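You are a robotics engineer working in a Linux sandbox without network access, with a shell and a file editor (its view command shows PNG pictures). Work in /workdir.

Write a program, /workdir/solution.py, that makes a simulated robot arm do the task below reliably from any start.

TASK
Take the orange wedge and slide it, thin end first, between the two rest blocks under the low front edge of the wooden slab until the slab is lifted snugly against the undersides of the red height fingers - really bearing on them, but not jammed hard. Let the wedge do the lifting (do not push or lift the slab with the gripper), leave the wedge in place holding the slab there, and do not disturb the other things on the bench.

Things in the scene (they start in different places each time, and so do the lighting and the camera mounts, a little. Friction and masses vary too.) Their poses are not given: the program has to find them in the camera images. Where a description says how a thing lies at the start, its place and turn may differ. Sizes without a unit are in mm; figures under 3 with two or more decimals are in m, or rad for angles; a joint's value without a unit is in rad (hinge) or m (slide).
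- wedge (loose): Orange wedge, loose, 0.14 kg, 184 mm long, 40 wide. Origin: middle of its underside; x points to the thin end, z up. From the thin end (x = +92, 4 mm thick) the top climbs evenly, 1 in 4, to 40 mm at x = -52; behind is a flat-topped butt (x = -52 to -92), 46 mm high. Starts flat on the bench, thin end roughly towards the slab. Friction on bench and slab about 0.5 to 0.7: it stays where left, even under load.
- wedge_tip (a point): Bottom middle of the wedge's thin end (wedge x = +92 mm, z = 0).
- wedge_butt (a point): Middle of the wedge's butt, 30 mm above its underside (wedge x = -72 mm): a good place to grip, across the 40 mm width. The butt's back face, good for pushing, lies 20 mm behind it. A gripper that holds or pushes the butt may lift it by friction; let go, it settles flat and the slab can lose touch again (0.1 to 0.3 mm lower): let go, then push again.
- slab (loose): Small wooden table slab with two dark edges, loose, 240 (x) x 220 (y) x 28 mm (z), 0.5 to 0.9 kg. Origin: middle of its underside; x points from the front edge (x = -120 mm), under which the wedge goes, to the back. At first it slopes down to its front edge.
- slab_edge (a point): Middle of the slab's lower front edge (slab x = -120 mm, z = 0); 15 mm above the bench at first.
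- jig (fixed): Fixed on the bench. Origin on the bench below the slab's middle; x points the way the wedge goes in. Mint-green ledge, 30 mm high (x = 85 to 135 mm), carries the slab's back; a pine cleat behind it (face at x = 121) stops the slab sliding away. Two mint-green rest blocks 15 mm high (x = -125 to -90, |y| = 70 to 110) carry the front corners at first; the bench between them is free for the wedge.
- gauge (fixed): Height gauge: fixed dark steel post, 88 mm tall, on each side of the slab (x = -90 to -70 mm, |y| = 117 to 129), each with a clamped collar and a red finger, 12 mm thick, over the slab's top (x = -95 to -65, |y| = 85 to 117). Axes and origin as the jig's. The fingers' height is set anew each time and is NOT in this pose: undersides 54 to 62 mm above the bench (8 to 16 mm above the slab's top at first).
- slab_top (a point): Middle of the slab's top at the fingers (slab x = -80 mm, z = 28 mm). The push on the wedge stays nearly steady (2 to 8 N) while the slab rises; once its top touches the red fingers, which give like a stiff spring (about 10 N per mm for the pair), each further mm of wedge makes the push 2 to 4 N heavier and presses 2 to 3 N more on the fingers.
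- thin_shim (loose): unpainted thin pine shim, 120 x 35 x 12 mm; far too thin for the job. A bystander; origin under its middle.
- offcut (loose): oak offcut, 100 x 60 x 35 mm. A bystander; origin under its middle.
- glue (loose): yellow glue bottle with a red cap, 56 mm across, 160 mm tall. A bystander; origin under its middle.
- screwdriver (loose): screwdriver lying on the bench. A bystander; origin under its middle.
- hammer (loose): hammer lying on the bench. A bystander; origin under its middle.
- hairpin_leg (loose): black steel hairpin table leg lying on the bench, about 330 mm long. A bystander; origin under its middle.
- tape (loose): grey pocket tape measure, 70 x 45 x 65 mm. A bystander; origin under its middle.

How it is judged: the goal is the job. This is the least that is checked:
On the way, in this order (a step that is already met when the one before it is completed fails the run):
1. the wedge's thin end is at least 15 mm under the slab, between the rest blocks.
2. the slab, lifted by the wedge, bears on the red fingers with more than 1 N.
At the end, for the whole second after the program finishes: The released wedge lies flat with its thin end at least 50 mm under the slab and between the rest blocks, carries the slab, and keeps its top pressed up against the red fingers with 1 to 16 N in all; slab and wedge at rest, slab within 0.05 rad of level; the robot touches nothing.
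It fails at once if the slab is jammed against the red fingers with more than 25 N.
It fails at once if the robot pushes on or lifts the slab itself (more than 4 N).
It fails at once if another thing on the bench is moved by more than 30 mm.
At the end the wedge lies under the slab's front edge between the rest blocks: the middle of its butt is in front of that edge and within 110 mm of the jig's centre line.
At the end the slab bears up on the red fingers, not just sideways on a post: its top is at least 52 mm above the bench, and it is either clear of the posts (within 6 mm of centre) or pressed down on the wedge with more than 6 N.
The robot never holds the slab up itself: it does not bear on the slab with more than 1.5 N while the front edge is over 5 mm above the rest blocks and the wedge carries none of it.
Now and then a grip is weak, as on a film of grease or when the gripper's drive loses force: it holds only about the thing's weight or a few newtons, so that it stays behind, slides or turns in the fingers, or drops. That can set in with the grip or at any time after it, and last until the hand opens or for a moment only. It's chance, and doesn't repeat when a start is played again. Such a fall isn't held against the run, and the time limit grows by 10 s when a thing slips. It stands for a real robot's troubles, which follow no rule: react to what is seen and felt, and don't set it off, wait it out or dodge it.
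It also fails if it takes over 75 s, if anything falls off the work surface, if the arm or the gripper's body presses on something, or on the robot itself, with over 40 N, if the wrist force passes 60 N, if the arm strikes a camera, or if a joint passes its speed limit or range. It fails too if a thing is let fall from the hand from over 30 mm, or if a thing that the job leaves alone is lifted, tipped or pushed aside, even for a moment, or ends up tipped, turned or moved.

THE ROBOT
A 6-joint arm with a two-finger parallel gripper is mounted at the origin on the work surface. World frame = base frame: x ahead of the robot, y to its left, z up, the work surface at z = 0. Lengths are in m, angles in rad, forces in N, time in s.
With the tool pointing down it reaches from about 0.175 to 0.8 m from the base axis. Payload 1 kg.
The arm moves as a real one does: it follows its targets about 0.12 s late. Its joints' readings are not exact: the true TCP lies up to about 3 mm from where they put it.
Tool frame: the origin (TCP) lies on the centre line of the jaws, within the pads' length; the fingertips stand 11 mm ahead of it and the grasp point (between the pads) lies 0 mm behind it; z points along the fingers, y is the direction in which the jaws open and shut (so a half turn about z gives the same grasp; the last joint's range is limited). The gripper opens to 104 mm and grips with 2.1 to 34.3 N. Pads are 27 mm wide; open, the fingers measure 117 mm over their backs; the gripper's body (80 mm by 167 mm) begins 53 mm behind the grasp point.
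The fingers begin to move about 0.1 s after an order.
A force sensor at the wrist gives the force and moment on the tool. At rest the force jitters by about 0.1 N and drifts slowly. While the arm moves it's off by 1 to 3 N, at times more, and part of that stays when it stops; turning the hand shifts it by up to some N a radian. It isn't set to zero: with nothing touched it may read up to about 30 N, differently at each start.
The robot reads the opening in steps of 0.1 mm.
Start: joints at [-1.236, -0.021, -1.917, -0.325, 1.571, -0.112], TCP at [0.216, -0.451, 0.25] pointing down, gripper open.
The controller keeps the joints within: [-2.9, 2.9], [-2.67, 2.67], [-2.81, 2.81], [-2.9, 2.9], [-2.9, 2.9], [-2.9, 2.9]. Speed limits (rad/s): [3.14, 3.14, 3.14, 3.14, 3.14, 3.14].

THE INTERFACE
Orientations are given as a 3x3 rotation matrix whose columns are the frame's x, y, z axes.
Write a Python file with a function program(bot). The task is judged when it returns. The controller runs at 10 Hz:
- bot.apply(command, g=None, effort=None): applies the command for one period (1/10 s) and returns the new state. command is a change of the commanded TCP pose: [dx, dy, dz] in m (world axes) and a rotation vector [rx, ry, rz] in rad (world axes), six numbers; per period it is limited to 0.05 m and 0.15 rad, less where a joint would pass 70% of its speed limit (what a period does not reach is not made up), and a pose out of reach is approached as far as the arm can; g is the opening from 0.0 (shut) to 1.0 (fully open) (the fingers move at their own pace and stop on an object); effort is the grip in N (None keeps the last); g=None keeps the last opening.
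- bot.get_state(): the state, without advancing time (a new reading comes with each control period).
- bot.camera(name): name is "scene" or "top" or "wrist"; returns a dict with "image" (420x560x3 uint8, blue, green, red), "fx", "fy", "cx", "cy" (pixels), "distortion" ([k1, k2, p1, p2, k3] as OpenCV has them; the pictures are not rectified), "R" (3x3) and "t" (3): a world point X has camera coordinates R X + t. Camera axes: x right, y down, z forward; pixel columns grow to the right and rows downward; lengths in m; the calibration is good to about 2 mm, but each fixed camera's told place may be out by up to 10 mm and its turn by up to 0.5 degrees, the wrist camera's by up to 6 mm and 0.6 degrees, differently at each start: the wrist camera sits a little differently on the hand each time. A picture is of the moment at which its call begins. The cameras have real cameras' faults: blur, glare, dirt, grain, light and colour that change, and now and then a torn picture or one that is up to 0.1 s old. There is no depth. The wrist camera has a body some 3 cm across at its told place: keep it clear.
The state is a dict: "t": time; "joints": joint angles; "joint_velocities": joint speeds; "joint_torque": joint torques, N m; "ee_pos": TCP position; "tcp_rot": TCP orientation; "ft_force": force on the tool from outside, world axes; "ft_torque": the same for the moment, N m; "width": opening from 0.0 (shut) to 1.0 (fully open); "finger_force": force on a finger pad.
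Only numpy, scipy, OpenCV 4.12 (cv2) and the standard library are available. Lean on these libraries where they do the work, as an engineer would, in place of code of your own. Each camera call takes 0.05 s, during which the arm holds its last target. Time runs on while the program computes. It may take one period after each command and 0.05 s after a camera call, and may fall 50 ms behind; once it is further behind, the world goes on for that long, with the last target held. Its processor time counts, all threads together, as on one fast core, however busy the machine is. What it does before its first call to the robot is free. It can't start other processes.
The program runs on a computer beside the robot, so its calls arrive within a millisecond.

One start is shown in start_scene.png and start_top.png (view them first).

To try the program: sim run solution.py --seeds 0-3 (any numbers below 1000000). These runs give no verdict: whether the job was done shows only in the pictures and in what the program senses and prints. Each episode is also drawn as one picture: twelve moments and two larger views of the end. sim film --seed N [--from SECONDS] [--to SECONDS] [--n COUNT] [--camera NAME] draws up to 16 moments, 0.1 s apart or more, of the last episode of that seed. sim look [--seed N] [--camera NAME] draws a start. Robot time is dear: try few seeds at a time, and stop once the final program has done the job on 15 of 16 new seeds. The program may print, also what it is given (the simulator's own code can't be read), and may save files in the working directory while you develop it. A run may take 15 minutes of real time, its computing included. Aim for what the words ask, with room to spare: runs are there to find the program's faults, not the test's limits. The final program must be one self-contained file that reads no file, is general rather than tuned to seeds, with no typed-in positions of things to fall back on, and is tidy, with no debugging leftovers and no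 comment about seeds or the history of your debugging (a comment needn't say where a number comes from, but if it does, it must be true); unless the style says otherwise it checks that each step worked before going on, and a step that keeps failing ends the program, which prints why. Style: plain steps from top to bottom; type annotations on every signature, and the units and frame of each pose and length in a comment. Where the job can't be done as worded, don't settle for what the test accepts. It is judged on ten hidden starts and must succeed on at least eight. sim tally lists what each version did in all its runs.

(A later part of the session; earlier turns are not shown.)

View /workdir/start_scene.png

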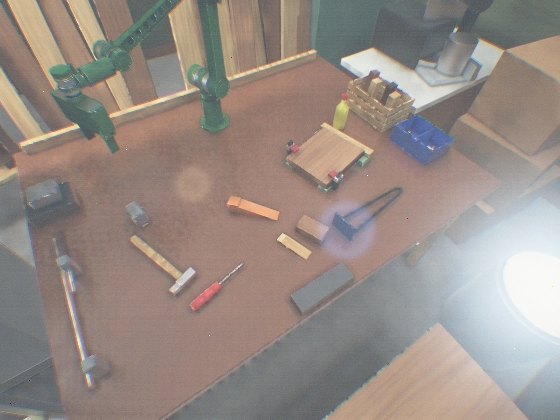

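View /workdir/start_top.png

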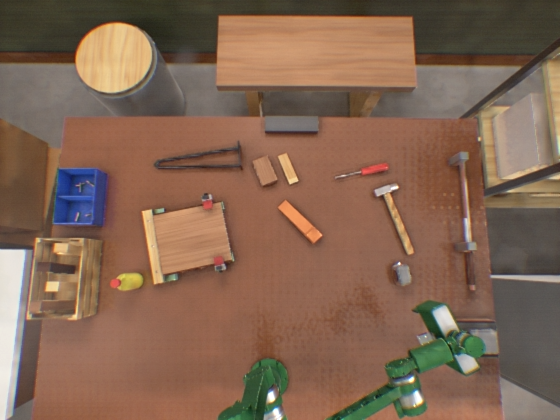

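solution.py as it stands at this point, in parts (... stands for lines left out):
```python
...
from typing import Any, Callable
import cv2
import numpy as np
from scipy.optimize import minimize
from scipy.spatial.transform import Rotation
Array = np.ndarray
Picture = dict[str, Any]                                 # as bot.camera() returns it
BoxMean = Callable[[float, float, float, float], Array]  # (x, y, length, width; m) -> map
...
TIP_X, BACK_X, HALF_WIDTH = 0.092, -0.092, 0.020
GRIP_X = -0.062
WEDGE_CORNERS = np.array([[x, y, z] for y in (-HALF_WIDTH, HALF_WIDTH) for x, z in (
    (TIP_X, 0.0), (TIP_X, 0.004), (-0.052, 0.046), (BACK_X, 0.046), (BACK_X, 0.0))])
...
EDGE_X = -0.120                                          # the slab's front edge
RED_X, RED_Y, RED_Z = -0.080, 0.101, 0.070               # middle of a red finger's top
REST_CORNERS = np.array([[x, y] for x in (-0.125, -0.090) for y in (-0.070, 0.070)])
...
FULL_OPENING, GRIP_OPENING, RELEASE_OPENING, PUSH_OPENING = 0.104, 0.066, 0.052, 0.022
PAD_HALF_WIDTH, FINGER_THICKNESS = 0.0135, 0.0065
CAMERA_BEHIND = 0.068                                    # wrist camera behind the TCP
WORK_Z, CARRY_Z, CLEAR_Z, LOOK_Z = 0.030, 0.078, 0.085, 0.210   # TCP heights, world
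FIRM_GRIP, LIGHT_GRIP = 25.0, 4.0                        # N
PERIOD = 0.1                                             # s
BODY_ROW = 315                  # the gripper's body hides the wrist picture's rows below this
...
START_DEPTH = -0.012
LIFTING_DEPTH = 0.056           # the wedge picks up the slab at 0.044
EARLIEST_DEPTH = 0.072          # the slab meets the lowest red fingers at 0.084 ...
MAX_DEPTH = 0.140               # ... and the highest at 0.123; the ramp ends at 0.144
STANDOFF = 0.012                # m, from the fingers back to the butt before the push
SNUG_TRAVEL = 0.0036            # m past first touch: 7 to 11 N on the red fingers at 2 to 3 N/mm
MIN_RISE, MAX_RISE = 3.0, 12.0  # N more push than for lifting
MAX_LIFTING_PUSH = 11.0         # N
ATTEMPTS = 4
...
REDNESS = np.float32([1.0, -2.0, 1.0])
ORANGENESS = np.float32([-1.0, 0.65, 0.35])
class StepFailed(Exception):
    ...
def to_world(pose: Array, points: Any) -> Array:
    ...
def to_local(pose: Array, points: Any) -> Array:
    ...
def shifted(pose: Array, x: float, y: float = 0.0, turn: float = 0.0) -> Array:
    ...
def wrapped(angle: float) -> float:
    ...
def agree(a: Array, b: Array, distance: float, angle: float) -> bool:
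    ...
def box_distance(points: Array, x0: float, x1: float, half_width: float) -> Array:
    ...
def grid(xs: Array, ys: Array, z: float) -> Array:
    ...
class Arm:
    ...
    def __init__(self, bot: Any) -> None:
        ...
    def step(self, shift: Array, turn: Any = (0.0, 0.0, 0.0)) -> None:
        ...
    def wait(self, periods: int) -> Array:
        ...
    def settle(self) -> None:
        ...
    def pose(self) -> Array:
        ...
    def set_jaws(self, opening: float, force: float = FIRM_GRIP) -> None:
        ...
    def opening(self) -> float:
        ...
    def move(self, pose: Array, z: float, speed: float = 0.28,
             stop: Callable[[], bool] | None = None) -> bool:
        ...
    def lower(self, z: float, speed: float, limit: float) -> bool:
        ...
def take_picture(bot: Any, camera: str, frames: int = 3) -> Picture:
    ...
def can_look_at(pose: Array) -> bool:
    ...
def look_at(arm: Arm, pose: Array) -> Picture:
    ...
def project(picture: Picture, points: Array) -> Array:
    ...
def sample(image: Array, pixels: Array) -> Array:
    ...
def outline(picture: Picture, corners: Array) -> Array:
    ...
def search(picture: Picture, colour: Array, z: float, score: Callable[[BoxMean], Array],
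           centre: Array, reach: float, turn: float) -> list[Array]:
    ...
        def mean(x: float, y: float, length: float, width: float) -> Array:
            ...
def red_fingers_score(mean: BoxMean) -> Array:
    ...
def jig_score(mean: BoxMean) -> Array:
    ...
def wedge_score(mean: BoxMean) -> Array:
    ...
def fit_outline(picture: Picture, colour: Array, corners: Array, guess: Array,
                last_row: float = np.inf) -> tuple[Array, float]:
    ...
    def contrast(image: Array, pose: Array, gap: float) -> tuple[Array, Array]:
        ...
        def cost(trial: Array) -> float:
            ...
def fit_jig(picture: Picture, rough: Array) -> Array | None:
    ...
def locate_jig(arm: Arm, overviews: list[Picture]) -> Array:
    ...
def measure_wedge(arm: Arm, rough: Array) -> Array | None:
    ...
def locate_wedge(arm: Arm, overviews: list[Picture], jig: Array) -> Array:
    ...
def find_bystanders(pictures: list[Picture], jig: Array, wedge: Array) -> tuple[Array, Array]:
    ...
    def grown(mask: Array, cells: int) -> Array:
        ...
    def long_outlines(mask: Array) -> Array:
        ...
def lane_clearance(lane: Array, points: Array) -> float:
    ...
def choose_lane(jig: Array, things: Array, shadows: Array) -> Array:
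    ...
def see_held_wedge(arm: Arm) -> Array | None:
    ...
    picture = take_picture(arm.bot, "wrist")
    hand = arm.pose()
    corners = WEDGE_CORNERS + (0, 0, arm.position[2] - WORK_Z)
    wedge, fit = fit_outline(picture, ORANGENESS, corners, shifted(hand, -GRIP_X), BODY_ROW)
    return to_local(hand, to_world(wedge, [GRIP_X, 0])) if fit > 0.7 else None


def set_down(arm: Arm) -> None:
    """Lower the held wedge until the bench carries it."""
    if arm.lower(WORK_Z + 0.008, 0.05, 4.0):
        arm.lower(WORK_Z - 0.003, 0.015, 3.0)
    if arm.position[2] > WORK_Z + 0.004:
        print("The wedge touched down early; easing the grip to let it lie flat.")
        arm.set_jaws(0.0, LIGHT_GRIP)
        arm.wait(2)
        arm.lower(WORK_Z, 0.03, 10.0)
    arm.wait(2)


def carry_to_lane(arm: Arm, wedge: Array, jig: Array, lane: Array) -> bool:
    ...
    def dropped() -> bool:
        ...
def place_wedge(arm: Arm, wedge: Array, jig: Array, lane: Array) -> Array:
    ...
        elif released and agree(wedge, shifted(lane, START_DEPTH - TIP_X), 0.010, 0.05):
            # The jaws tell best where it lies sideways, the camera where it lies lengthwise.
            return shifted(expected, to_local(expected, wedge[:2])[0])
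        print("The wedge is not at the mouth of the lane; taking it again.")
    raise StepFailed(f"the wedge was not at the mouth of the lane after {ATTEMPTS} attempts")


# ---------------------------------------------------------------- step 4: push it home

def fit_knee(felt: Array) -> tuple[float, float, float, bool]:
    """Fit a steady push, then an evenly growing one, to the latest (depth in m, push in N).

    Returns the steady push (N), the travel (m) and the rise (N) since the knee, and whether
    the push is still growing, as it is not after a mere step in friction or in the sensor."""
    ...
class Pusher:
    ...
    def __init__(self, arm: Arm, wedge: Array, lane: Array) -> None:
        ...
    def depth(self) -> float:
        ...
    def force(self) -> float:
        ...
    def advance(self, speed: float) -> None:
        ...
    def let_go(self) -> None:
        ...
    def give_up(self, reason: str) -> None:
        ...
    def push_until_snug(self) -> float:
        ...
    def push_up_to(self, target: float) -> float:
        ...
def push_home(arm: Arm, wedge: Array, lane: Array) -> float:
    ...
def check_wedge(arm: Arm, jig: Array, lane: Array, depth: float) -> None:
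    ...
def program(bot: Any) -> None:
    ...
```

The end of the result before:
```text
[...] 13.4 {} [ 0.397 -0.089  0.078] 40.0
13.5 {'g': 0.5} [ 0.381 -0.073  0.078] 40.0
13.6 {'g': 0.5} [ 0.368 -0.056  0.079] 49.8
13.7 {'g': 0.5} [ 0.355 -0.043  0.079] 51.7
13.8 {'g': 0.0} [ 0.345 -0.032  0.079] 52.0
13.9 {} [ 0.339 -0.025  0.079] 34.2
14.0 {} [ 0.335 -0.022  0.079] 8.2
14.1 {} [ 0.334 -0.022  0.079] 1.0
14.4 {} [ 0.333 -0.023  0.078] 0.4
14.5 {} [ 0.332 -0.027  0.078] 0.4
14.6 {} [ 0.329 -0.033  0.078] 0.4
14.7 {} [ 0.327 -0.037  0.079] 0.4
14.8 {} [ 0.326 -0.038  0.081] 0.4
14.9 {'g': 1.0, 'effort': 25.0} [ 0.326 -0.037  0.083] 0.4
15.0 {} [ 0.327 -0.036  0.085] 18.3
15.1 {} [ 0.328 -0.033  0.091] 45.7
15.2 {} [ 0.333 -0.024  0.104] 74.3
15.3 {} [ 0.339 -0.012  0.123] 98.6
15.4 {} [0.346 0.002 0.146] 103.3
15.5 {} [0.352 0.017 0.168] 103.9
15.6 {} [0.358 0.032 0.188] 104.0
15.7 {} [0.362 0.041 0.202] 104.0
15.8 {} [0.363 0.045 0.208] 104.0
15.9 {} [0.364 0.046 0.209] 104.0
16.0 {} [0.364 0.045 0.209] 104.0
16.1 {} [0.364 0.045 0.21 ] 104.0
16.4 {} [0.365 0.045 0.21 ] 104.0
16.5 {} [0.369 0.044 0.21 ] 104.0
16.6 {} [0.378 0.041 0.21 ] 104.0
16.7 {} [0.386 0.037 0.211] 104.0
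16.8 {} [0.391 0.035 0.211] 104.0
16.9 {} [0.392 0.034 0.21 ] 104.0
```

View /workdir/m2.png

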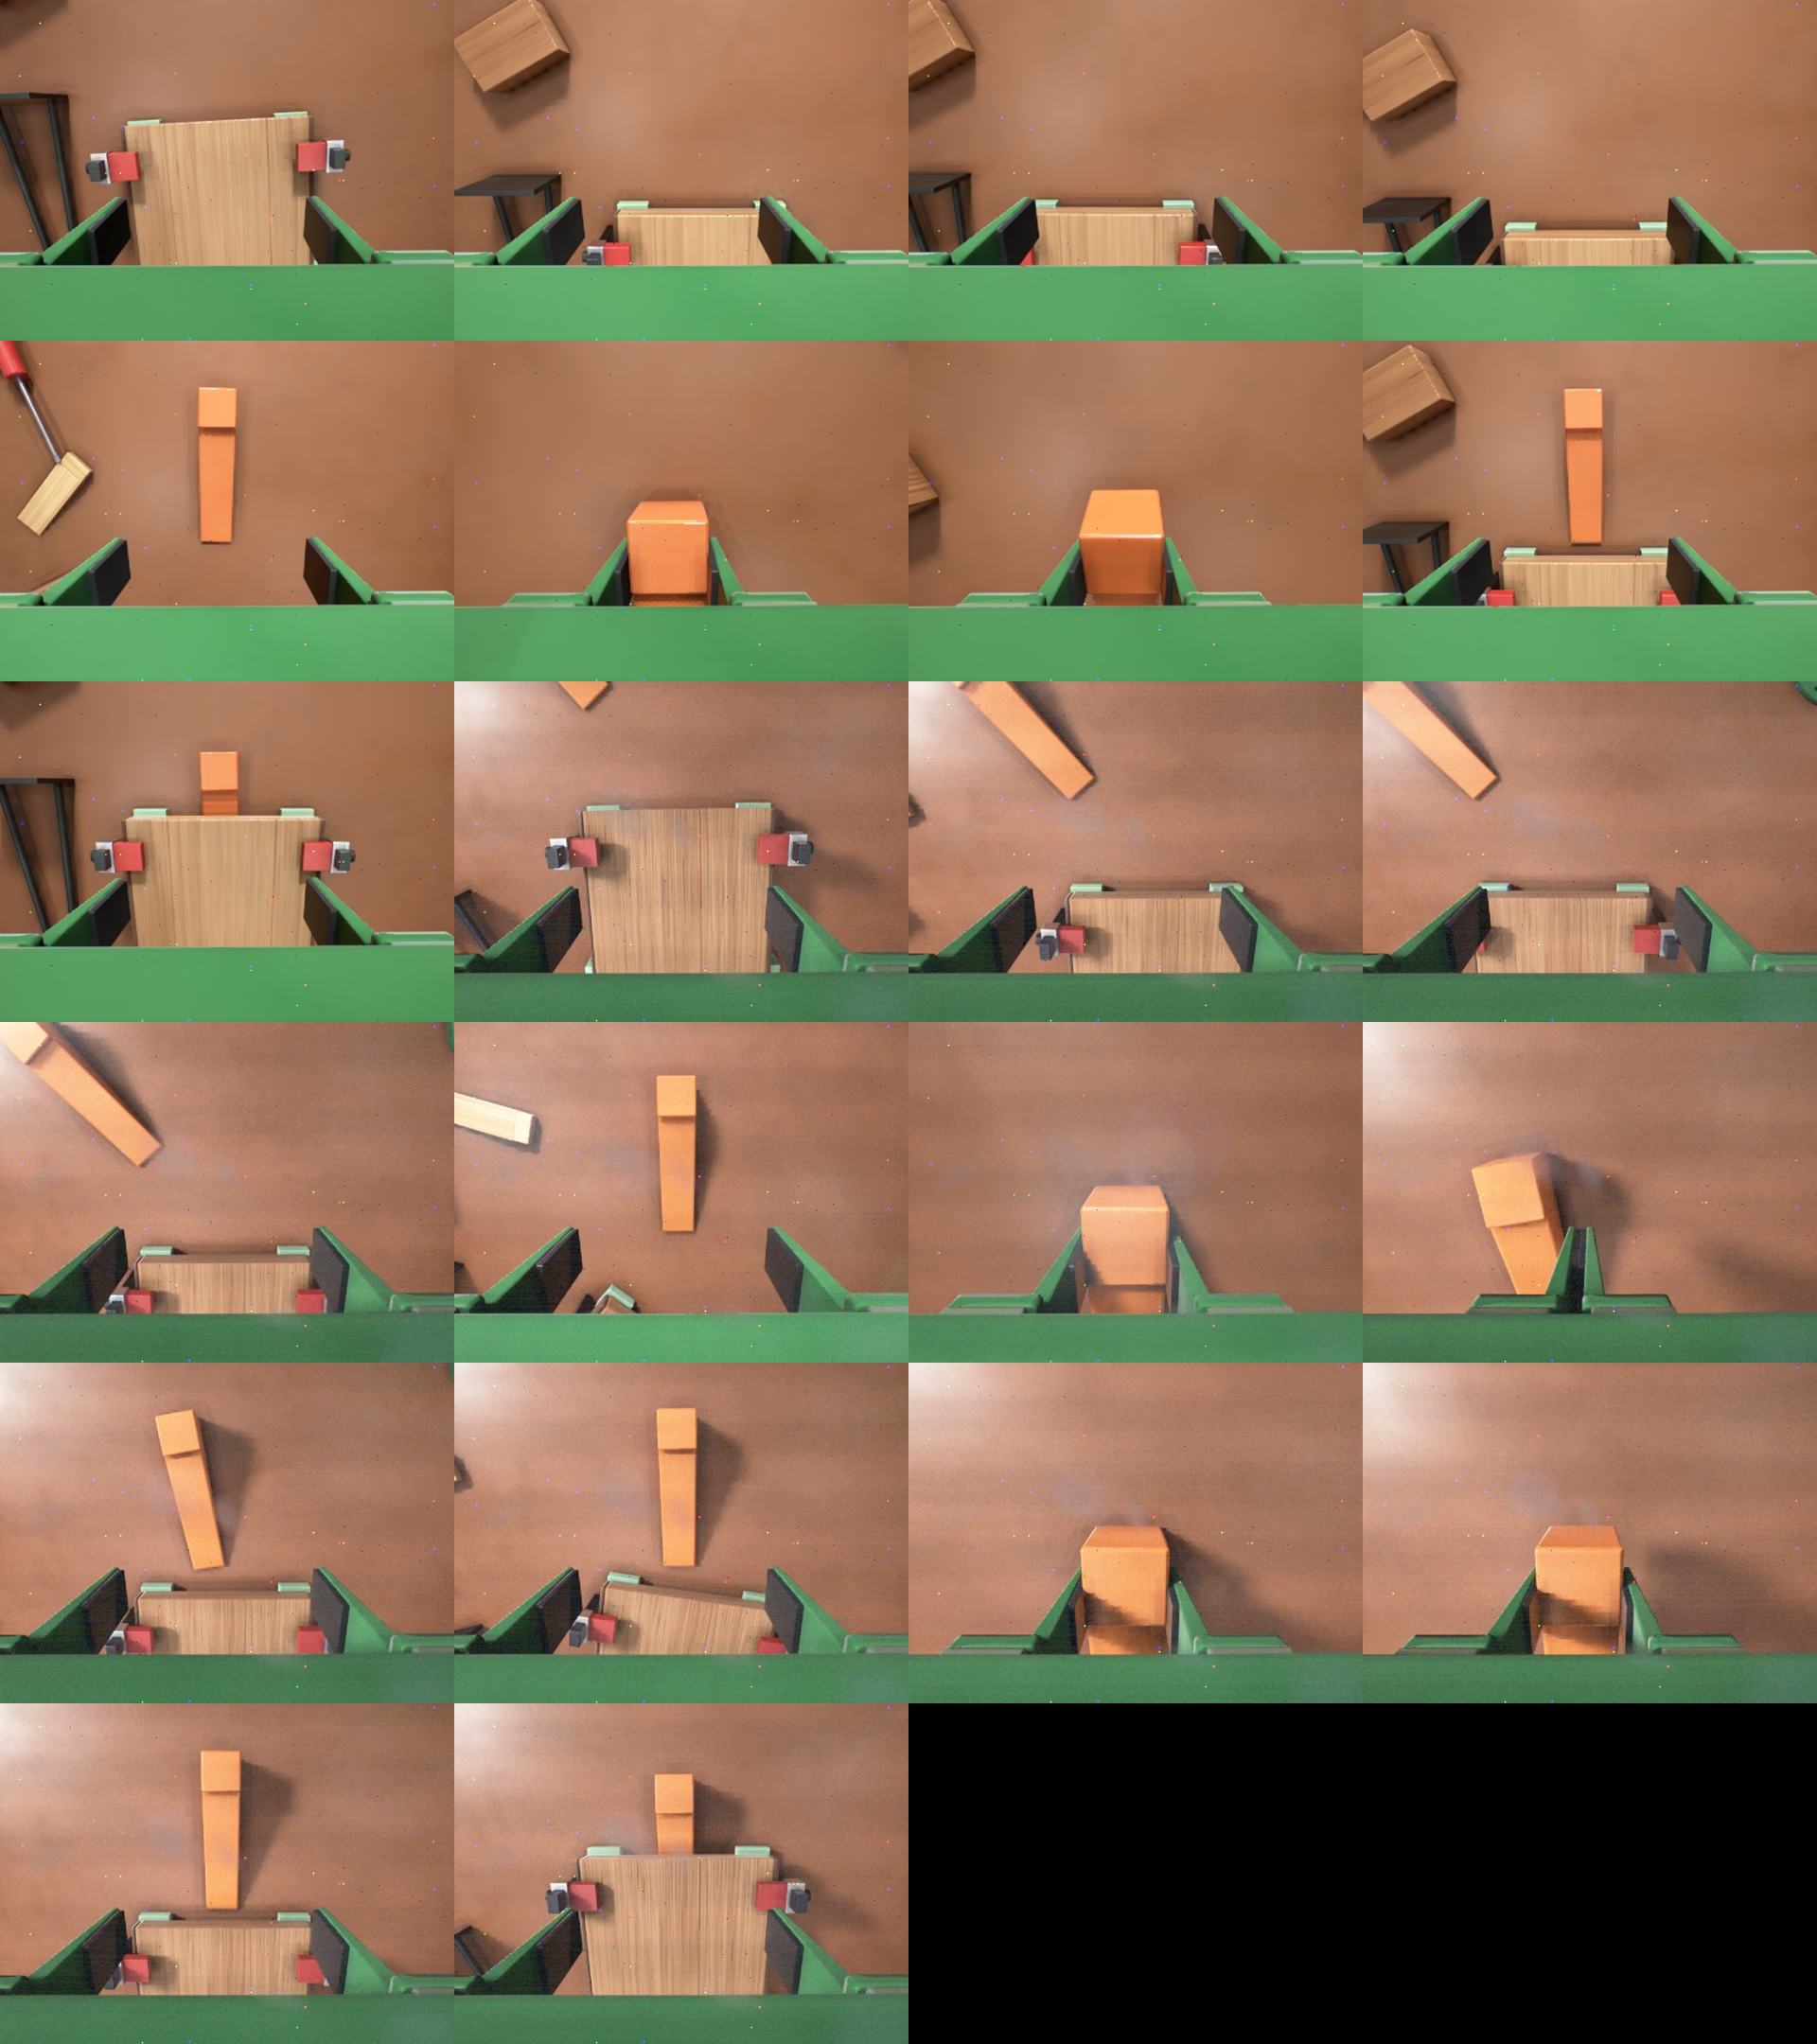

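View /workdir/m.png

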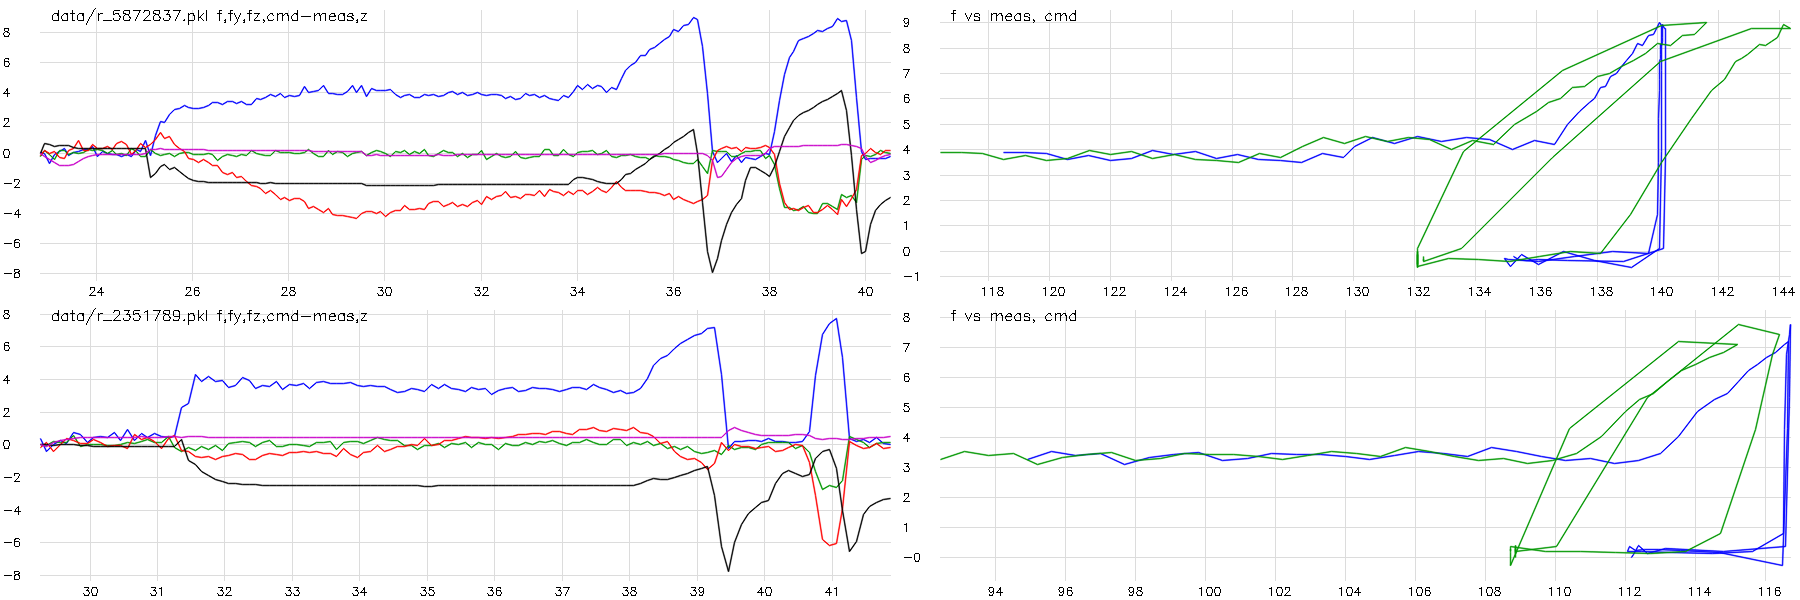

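```bash
cd /workdir; cat > t_h.py <<'E'
import solution as S,pickle,glob,numpy as np
for fn in sorted(glob.glob('data/r_*')):
    log,pics=pickle.load(open(fn,'rb')); T=np.array([l[2]['t'] for l in log]); o=[]
    for n,t,p in pics:
        st=log[max(np.searchsorted(T,t)-1,0)][2]
        if n=='wrist' and st['ee_pos'][2]<.1:
            x=-st['tcp_rot'][:,0]; hand=np.r_[st['ee_pos'][:2],np.arctan2(x[1],x[0])]; 
            w,q=S.fit_outline(p,S.ORANGENESS,S.WEDGE_CORNERS+(0,0,st['ee_pos'][2]-.03),S.shifted(hand,-S.GRIP_X),315)
            o.append(f"{(S.to_local(hand,S.to_world(w,[S.GRIP_X,0]))*1e3).round(1)} {q:.2f}")
    print(fn,o)
E
python3 t_h.py
```

```text
data/r_106443.pkl ['[-0.   2.2] 1.00', '[-0.4  1.9] 0.91']
data/r_127888.pkl ['[0.3 2. ] 1.00', '[-0.   1.8] 1.00']
data/r_208529.pkl ['[0.6 0.5] 0.95', '[-1.2  0.3] 0.93']
data/r_2189971.pkl ['[-0.1  0.4] 0.98', '[-0.7  0.4] 1.00']
data/r_2351789.pkl ['[0.2 1.4] 0.93', '[-23.1 -19.2] 0.70', '[0.5 0.6] 0.91', '[-0.1  1.2] 0.91']
data/r_5379362.pkl ['[0.3 3.6] 0.98', '[-0.1  3.7] 0.90']
data/r_5872837.pkl ['[-1.9  1.8] 0.75', '[-9.1  1.1] 0.86']
data/r_878253.pkl ['[ 0.  -2.7] 1.00', '[-0.2 -2.8] 1.00']
```

```bash
cd /workdir; python3 - <<'E'
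s=open('solution.py').read()
a=s.index('def set_down'); b=s.index('# ---------------------------------------------------------------- step 4')
s=s[:a]+'''def has_dropped(arm: Arm) -> bool:
    """Whether the jaws have closed past the wedge's width."""
    return arm.opening() < 2 * HALF_WIDTH - 0.008


def has_slipped(arm: Arm, gripped: Array | None) -> bool:
    """Whether the wedge has left the place `gripped` (m, hand frame) where it was seen."""
    arm.wait(2)
    if has_dropped(arm):
        return True
    if gripped is None:
        return False
    now = see_held_wedge(arm)
    return now is None or np.linalg.norm(now - gripped) > 0.004


def grip_wedge(arm: Arm, wedge: Array) -> bool:
    """Close the jaws on the butt of the wedge at pose `wedge`; False if that failed."""
    arm.set_jaws(GRIP_OPENING)
    arm.move(shifted(wedge, GRIP_X), CLEAR_Z)
    if not arm.lower(WORK_Z, 0.06, 6.0):
        print("The fingers met something on the way down to the wedge.")
        return False
    arm.set_jaws(0.0)
    arm.wait(6)
    if abs(arm.opening() - 2 * HALF_WIDTH) > 0.004:
        print(f"The jaws closed to {arm.opening() * 1000:.0f} mm, not on the wedge.")
        arm.set_jaws(GRIP_OPENING)
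        arm.wait(4)
        return False
    return True


def carry_to_lane(arm: Arm, wedge: Array, jig: Array, lane: Array) -> None:
    """Carry the gripped wedge to above the mouth of the lane, or until it slips."""
    # The jaws have centred the wedge, so any sideways offset seen now is the camera's own.
    gripped = see_held_wedge(arm)
    camera_offset = 0.0 if gripped is None else np.clip(gripped[1], -0.008, 0.008)   # m, hand frame
    mouth = shifted(lane, START_DEPTH - TIP_X + GRIP_X, -camera_offset)

    # Draw the tip back from the slab's edge, if it is there, before lifting.
    tip_x = to_local(jig, to_world(wedge, [[TIP_X, -HALF_WIDTH], [TIP_X, HALF_WIDTH]]))[:, 0].max()
    overlap = tip_x - (EDGE_X + START_DEPTH)             # m, jig frame
    if overlap > 0:
        arm.move(shifted(arm.pose(), -overlap), WORK_Z, 0.04)

    arm.move(arm.pose(), CARRY_Z, 0.08)
    if has_slipped(arm, gripped):
        print("The wedge slipped as it was lifted.")
        return
    arm.move(mouth, CARRY_Z, 0.16, lambda: has_dropped(arm))
    if has_slipped(arm, gripped):
        print("The wedge slipped on the way.")
        arm.move(shifted(arm.pose(), -0.015), CARRY_Z, 0.08)     # lest it come down on the slab


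def set_down(arm: Arm) -> bool:
    """Lower the held wedge until the bench carries it and let go; False if it was dropped."""
    if has_dropped(arm):
        return False
    if arm.lower(WORK_Z + 0.008, 0.05, 4.0):
        arm.lower(WORK_Z - 0.003, 0.015, 3.0)
    if arm.position[2] > WORK_Z + 0.004:
        print("The wedge touched down early; easing the grip to let it lie flat.")
        arm.set_jaws(0.0, LIGHT_GRIP)
        arm.wait(2)
        arm.lower(WORK_Z, 0.03, 10.0)
    arm.wait(2)
    if has_dropped(arm):
        return False
    arm.set_jaws(RELEASE_OPENING)
    arm.wait(4)
    return True


def place_wedge(arm: Arm, wedge: Array, jig: Array, lane: Array) -> Array:
    """Get the wedge to lie at the mouth of the lane; returns its pose there."""
    for _ in range(ATTEMPTS):
        released = False
        if grip_wedge(arm, wedge):
            carry_to_lane(arm, wedge, jig, lane)
            released = set_down(arm)
        expected = shifted(arm.pose(), -GRIP_X)
        wedge = measure_wedge(arm, expected)
        if wedge is None:
            wedge = locate_wedge(arm, [take_picture(arm.bot, name) for name in ("top", "scene")], jig)
        if released and agree(wedge, shifted(lane, START_DEPTH - TIP_X), 0.010, 0.05):
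            # The jaws tell best where it lies sideways, the camera where it lies lengthwise.
            return shifted(expected, to_local(expected, wedge[:2])[0])
        print("The wedge is not at the mouth of the lane yet.")
    raise StepFailed(f"the wedge was not at the mouth of the lane after {ATTEMPTS} attempts")


'''+s[b:]
open('solution.py','w').write(s)
E
sim run solution.py --seeds 1000-1005
```

```text
seed 1000: ran (42.45 s, 0.65 s of it while the program computed)
  peaks (forces smoothed over 0.04 s; joint_speed as a share of its limit): {'wrist_N': 15.38, 'joint_speed': 0.51}
  printed:
    Lane: 0 mm off centre, turned 0.00 rad, 50 mm clear.
    Lifting took 3.9 N; the push grew by 6.0 N in the last 3.7 mm.
    Pushed again with 10.0 N: the wedge went 0.1 mm further, to 112.1 mm.
    Done: the wedge holds the slab against the red fingers.
seed 1001: ran (51.31 s, 0.61 s of it while the program computed)
  peaks (forces smoothed over 0.04 s; joint_speed as a share of its limit): {'wrist_N': 16.32, 'joint_speed': 0.45}
  printed:
    Lane: 0 mm off centre, turned 0.00 rad, 50 mm clear.
    The wedge slipped on the way.
    The wedge is not at the mouth of the lane yet.
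    Lifting took 3.9 N; the push grew by 5.5 N in the last 3.7 mm.
    Pushed again with 9.3 N: the wedge went 0.0 mm further, to 110.0 mm.
    Done: the wedge holds the slab against the red fingers.
seed 1002: ran (42.26 s, 0.56 s of it while the program computed)
  peaks (forces smoothed over 0.04 s; joint_speed as a share of its limit): {'wrist_N': 8.53, 'joint_speed': 0.45}
  printed:
    Lane: 0 mm off centre, turned 0.00 rad, 50 mm clear.
    Lifting took 2.9 N; the push grew by 4.7 N in the last 3.6 mm.
    Pushed again with 7.5 N: the wedge went 0.1 mm further, to 117.6 mm.
    Done: the wedge holds the slab against the red fingers.
seed 1003: ran (44.22 s, 0.62 s of it while the program computed)
  peaks (forces smoothed over 0.04 s; joint_speed as a share of its limit): {'wrist_N': 8.53, 'joint_speed': 0.37}
  printed:
    Lane: 20 mm off centre, turned -0.05 rad, 20 mm clear.
    Lifting took 4.0 N; the push grew by 4.7 N in the last 3.6 mm.
    Pushed again with 8.5 N: the wedge went 0.0 mm further, to 122.6 mm.
    Done: the wedge holds the slab against the red fingers.
seed 1004: ran (46.51 s, 0.61 s of it while the program computed)
  peaks (forces smoothed over 0.04 s; joint_speed as a share of its limit): {'wrist_N': 12.92, 'joint_speed': 0.45}
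  printed:
    Lane: 0 mm off centre, turned 0.00 rad, 50 mm clear.
    The wedge slipped as it was lifted.
    The wedge is not at the mouth of the lane yet.
    Lifting took 3.3 N; the push grew by 4.3 N in the last 3.7 mm.
    Pushed again with 7.3 N: the wedge went 0.1 mm further, to 95.0 mm.
    Done: the wedge holds the slab against the red fingers.
seed 1005: ran (43.69 s, 0.59 s of it while the program computed)
  peaks (forces smoothed over 0.04 s; joint_speed as a share of its limit): {'wrist_N': 11.18, 'joint_speed': 0.45}
  printed:
    Lane: 0 mm off centre, turned 0.00 rad, 50 mm clear.
    Lifting took 2.9 N; the push grew by 5.0 N in the last 3.7 mm.
    Pushed again with 7.7 N: the wedge went 0.0 mm further, to 120.6 mm.
    Done: the wedge holds the slab against the red fingers.
seed 1000 drawn, picture: /workdir/pics/film_21_1000.png
seed 1001 drawn, picture: /workdir/pics/film_21_1001.png
seed 1002 drawn, picture: /workdir/pics/film_21_1002.png
seed 1003 drawn, picture: /workdir/pics/film_21_1003.png
seed 1004 drawn, picture: /workdir/pics/film_21_1004.png
seed 1005 drawn, picture: /workdir/pics/film_21_1005.png
6 run
```

```bash
cd /workdir; sim film --seed 1001 --from 11 --to 20 --n 16 --camera wrist; cat > ends.py <<'E'
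import sys,glob,cv2,numpy as np
ims=[]
for s in sys.argv[1:]:
    f=sorted(glob.glob(f'pics/film_*_{s}.png'),key=lambda f:int(f.split('_')[1]))[0]
    i=cv2.imread(f)[675:]; i=cv2.resize(i,(900,338)); cv2.putText(i,s,(100,25),0,.8,(255,255,255),2); ims.append(i)
if len(ims)%2: ims.append(i*0)
cv2.imwrite('m.png',np.vstack([np.hstack(ims[i:i+2]) for i in range(0,len(ims),2)]))
E
python3 ends.py 1000 1001 1002 1003 1004 1005; ls -t pics | head -2; cp pics/$(ls -t pics | head -1) m2.png
```

View /workdir/m.png

View /workdir/m2.png

```text
picture: /workdir/pics/part_0_1001.png
part_0_1001.png
film_21_1005.png
```

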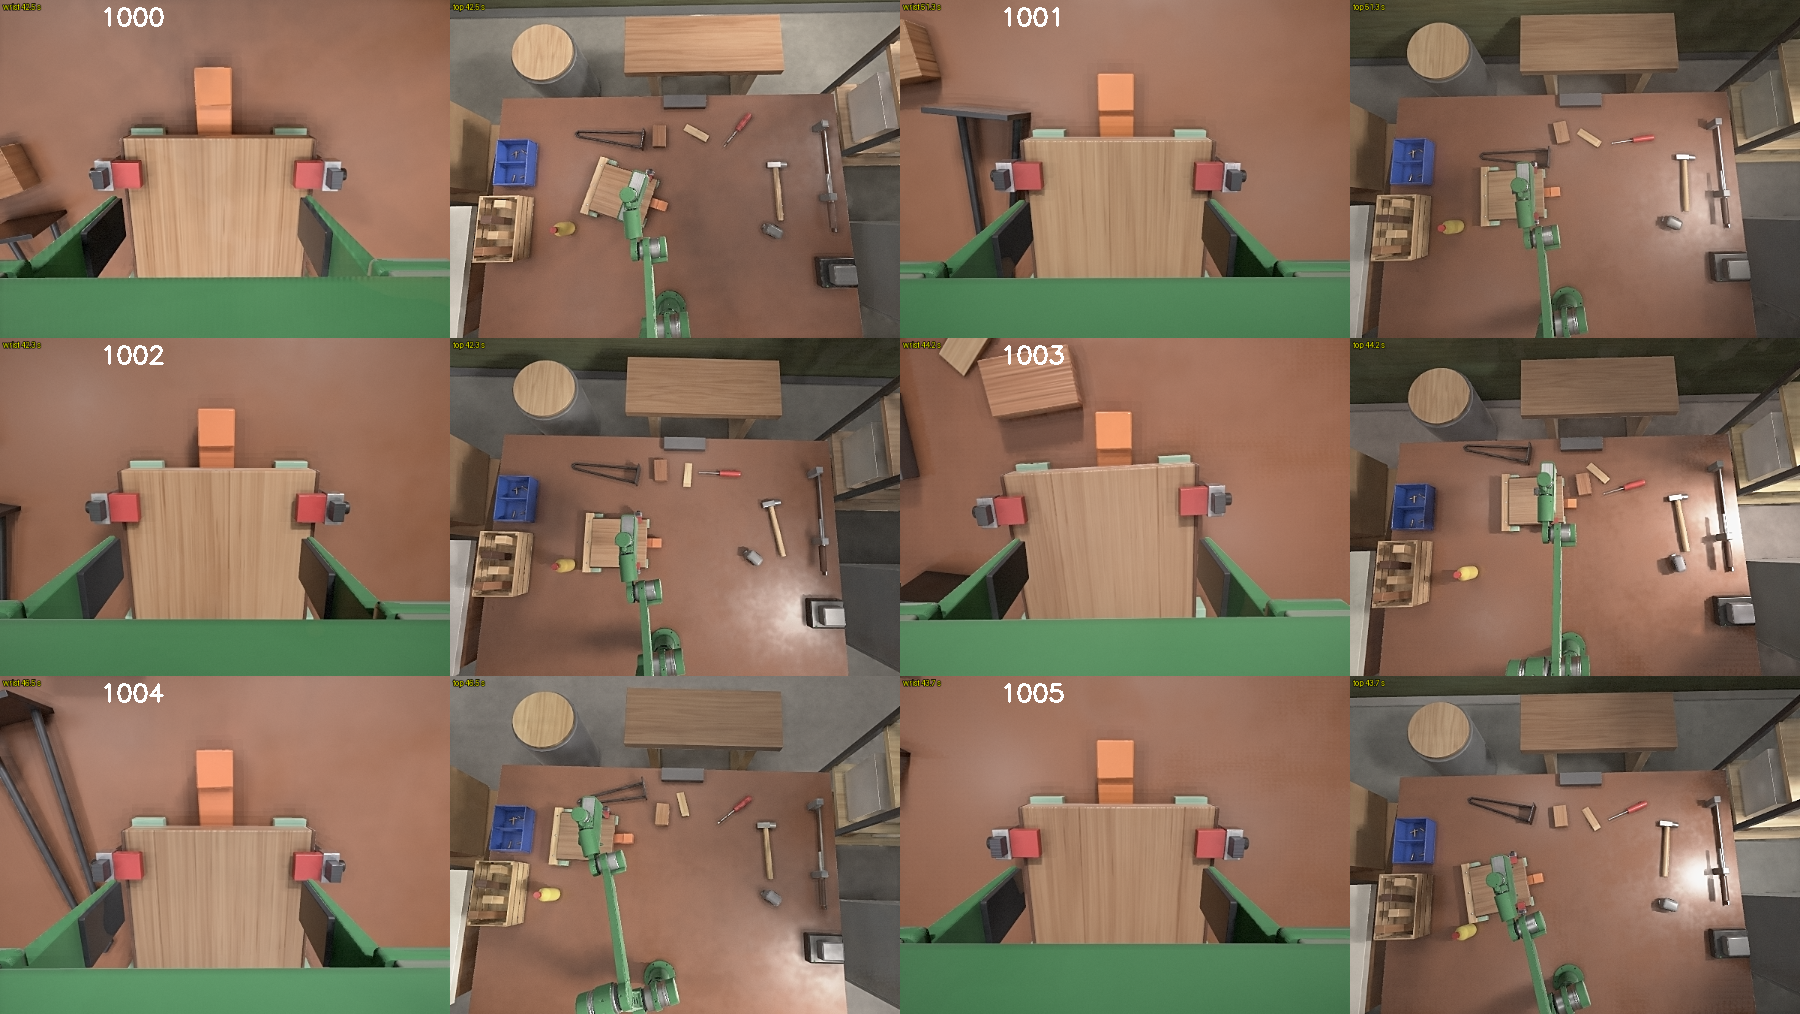

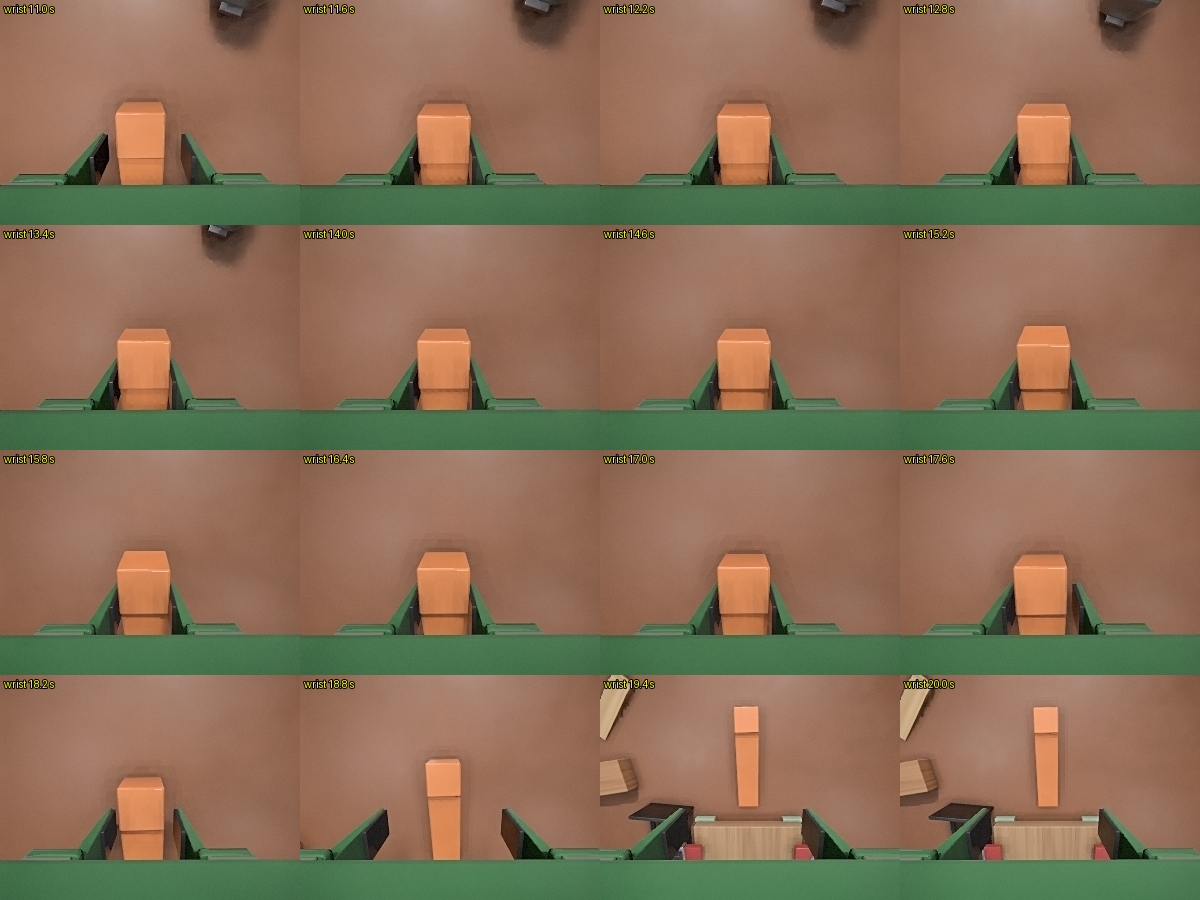

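```bash
cd /workdir; sim run solution.py --seeds 1006-1015 | grep -v drawn; python3 ends.py $(seq 1006 1015); sim film --seed 1004 --from 11 --to 17 --n 12 --camera wrist;  cp pics/$(ls -t pics | head -1) m2.png
```

View /workdir/m.png

View /workdir/m2.png

```text
seed 1006: ran (43.2 s, 0.6 s of it while the program computed)
  peaks (forces smoothed over 0.04 s; joint_speed as a share of its limit): {'wrist_N': 10.62, 'joint_speed': 0.44}
  printed:
    Lane: 0 mm off centre, turned 0.00 rad, 50 mm clear.
    Lifting took 3.1 N; the push grew by 4.8 N in the last 3.6 mm.
    Pushed again with 7.9 N: the wedge went 0.3 mm further, to 119.8 mm.
    Done: the wedge holds the slab against the red fingers.
seed 1007: ran (42.36 s, 0.66 s of it while the program computed)
  peaks (forces smoothed over 0.04 s; joint_speed as a share of its limit): {'wrist_N': 8.76, 'joint_speed': 0.43}
  printed:
    Lane: 0 mm off centre, turned 0.00 rad, 50 mm clear.
    Lifting took 3.3 N; the push grew by 3.5 N in the last 3.7 mm.
    Pushed again with 7.0 N: the wedge went 0.1 mm further, to 107.8 mm.
    Done: the wedge holds the slab against the red fingers.
seed 1008: ran (39.95 s, 0.65 s of it while the program computed)
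  peaks (forces smoothed over 0.04 s; joint_speed as a share of its limit): {'wrist_N': 8.58, 'joint_speed': 0.41}
  printed:
    Lane: 0 mm off centre, turned 0.00 rad, 50 mm clear.
    Lifting took 3.1 N; the push grew by 4.1 N in the last 3.7 mm.
    Pushed again with 7.0 N: the wedge went 0.1 mm further, to 99.3 mm.
    Done: the wedge holds the slab against the red fingers.
seed 1009: ran (38.34 s, 0.64 s of it while the program computed)
  peaks (forces smoothed over 0.04 s; joint_speed as a share of its limit): {'wrist_N': 15.11, 'joint_speed': 0.49}
  printed:
    Lane: 0 mm off centre, turned 0.00 rad, 50 mm clear.
    Lifting took 4.2 N; the push grew by 4.3 N in the last 3.7 mm.
    Pushed again with 8.1 N: the wedge went 0.4 mm further, to 86.6 mm.
    Done: the wedge holds the slab against the red fingers.
seed 1010: ran (53.13 s, 0.57 s of it while the program computed)
  peaks (forces smoothed over 0.04 s; joint_speed as a share of its limit): {'wrist_N': 12.11, 'joint_speed': 0.42}
  printed:
    Lane: 0 mm off centre, turned 0.00 rad, 50 mm clear.
    The wedge slipped as it was lifted.
    The wedge is not at the mouth of the lane yet.
    Lifting took 4.0 N; the push grew by 5.2 N in the last 3.6 mm.
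    Pushed again with 9.1 N: the wedge went 0.0 mm further, to 123.3 mm.
    Done: the wedge holds the slab against the red fingers.
seed 1011: ran (11.13 s, 0.58 s of it while the program computed)
  peaks (forces smoothed over 0.04 s; joint_speed as a share of its limit): {'wrist_N': 1.4, 'joint_speed': 0.44}
  printed:
    Stopped: other things block every way in between the rest blocks.
seed 1012: ran (45.69 s, 0.69 s of it while the program computed)
  peaks (forces smoothed over 0.04 s; joint_speed as a share of its limit): {'wrist_N': 9.21, 'joint_speed': 0.37}
  printed:
    Lane: 29 mm off centre, turned -0.42 rad, 19 mm clear.
    Lifting took 3.1 N; the push grew by 4.9 N in the last 3.7 mm.
    Pushed again with 7.8 N: the wedge went 0.5 mm further, to 126.1 mm.
    Done: the wedge holds the slab against the red fingers.
seed 1013: ran (42.14 s, 0.64 s of it while the program computed)
  peaks (forces smoothed over 0.04 s; joint_speed as a share of its limit): {'wrist_N': 11.52, 'joint_speed': 0.52}
  printed:
    Lane: 0 mm off centre, turned 0.00 rad, 50 mm clear.
    Lifting took 2.5 N; the push grew by 5.6 N in the last 3.6 mm.
    Pushed again with 8.1 N: the wedge went 0.1 mm further, to 119.0 mm.
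    Done: the wedge holds the slab against the red fingers.
seed 1014: ran (45.84 s, 0.64 s of it while the program computed)
  peaks (forces smoothed over 0.04 s; joint_speed as a share of its limit): {'wrist_N': 9.84, 'joint_speed': 0.37}
  printed:
    Lane: 0 mm off centre, turned 0.00 rad, 50 mm clear.
    The wedge slipped as it was lifted.
    The wedge is not at the mouth of the lane yet.
    Lifting took 3.1 N; the push grew by 4.7 N in the last 3.6 mm.
    Pushed again with 7.5 N: the wedge went 0.1 mm further, to 108.2 mm.
    Done: the wedge holds the slab against the red fingers.
seed 1015: ran (41.55 s, 0.65 s of it while the program computed)
  peaks (forces smoothed over 0.04 s; joint_speed as a share of its limit): {'wrist_N': 8.51, 'joint_speed': 0.42}
  printed:
    Lane: 0 mm off centre, turned 0.00 rad, 47 mm clear.
    Lifting took 3.3 N; the push grew by 3.6 N in the last 3.6 mm.
    Pushed again with 6.4 N: the wedge went 0.1 mm further, to 100.7 mm.
    Done: the wedge holds the slab against the red fingers.
10 run
picture: /workdir/pics/part_1_1004.png
```

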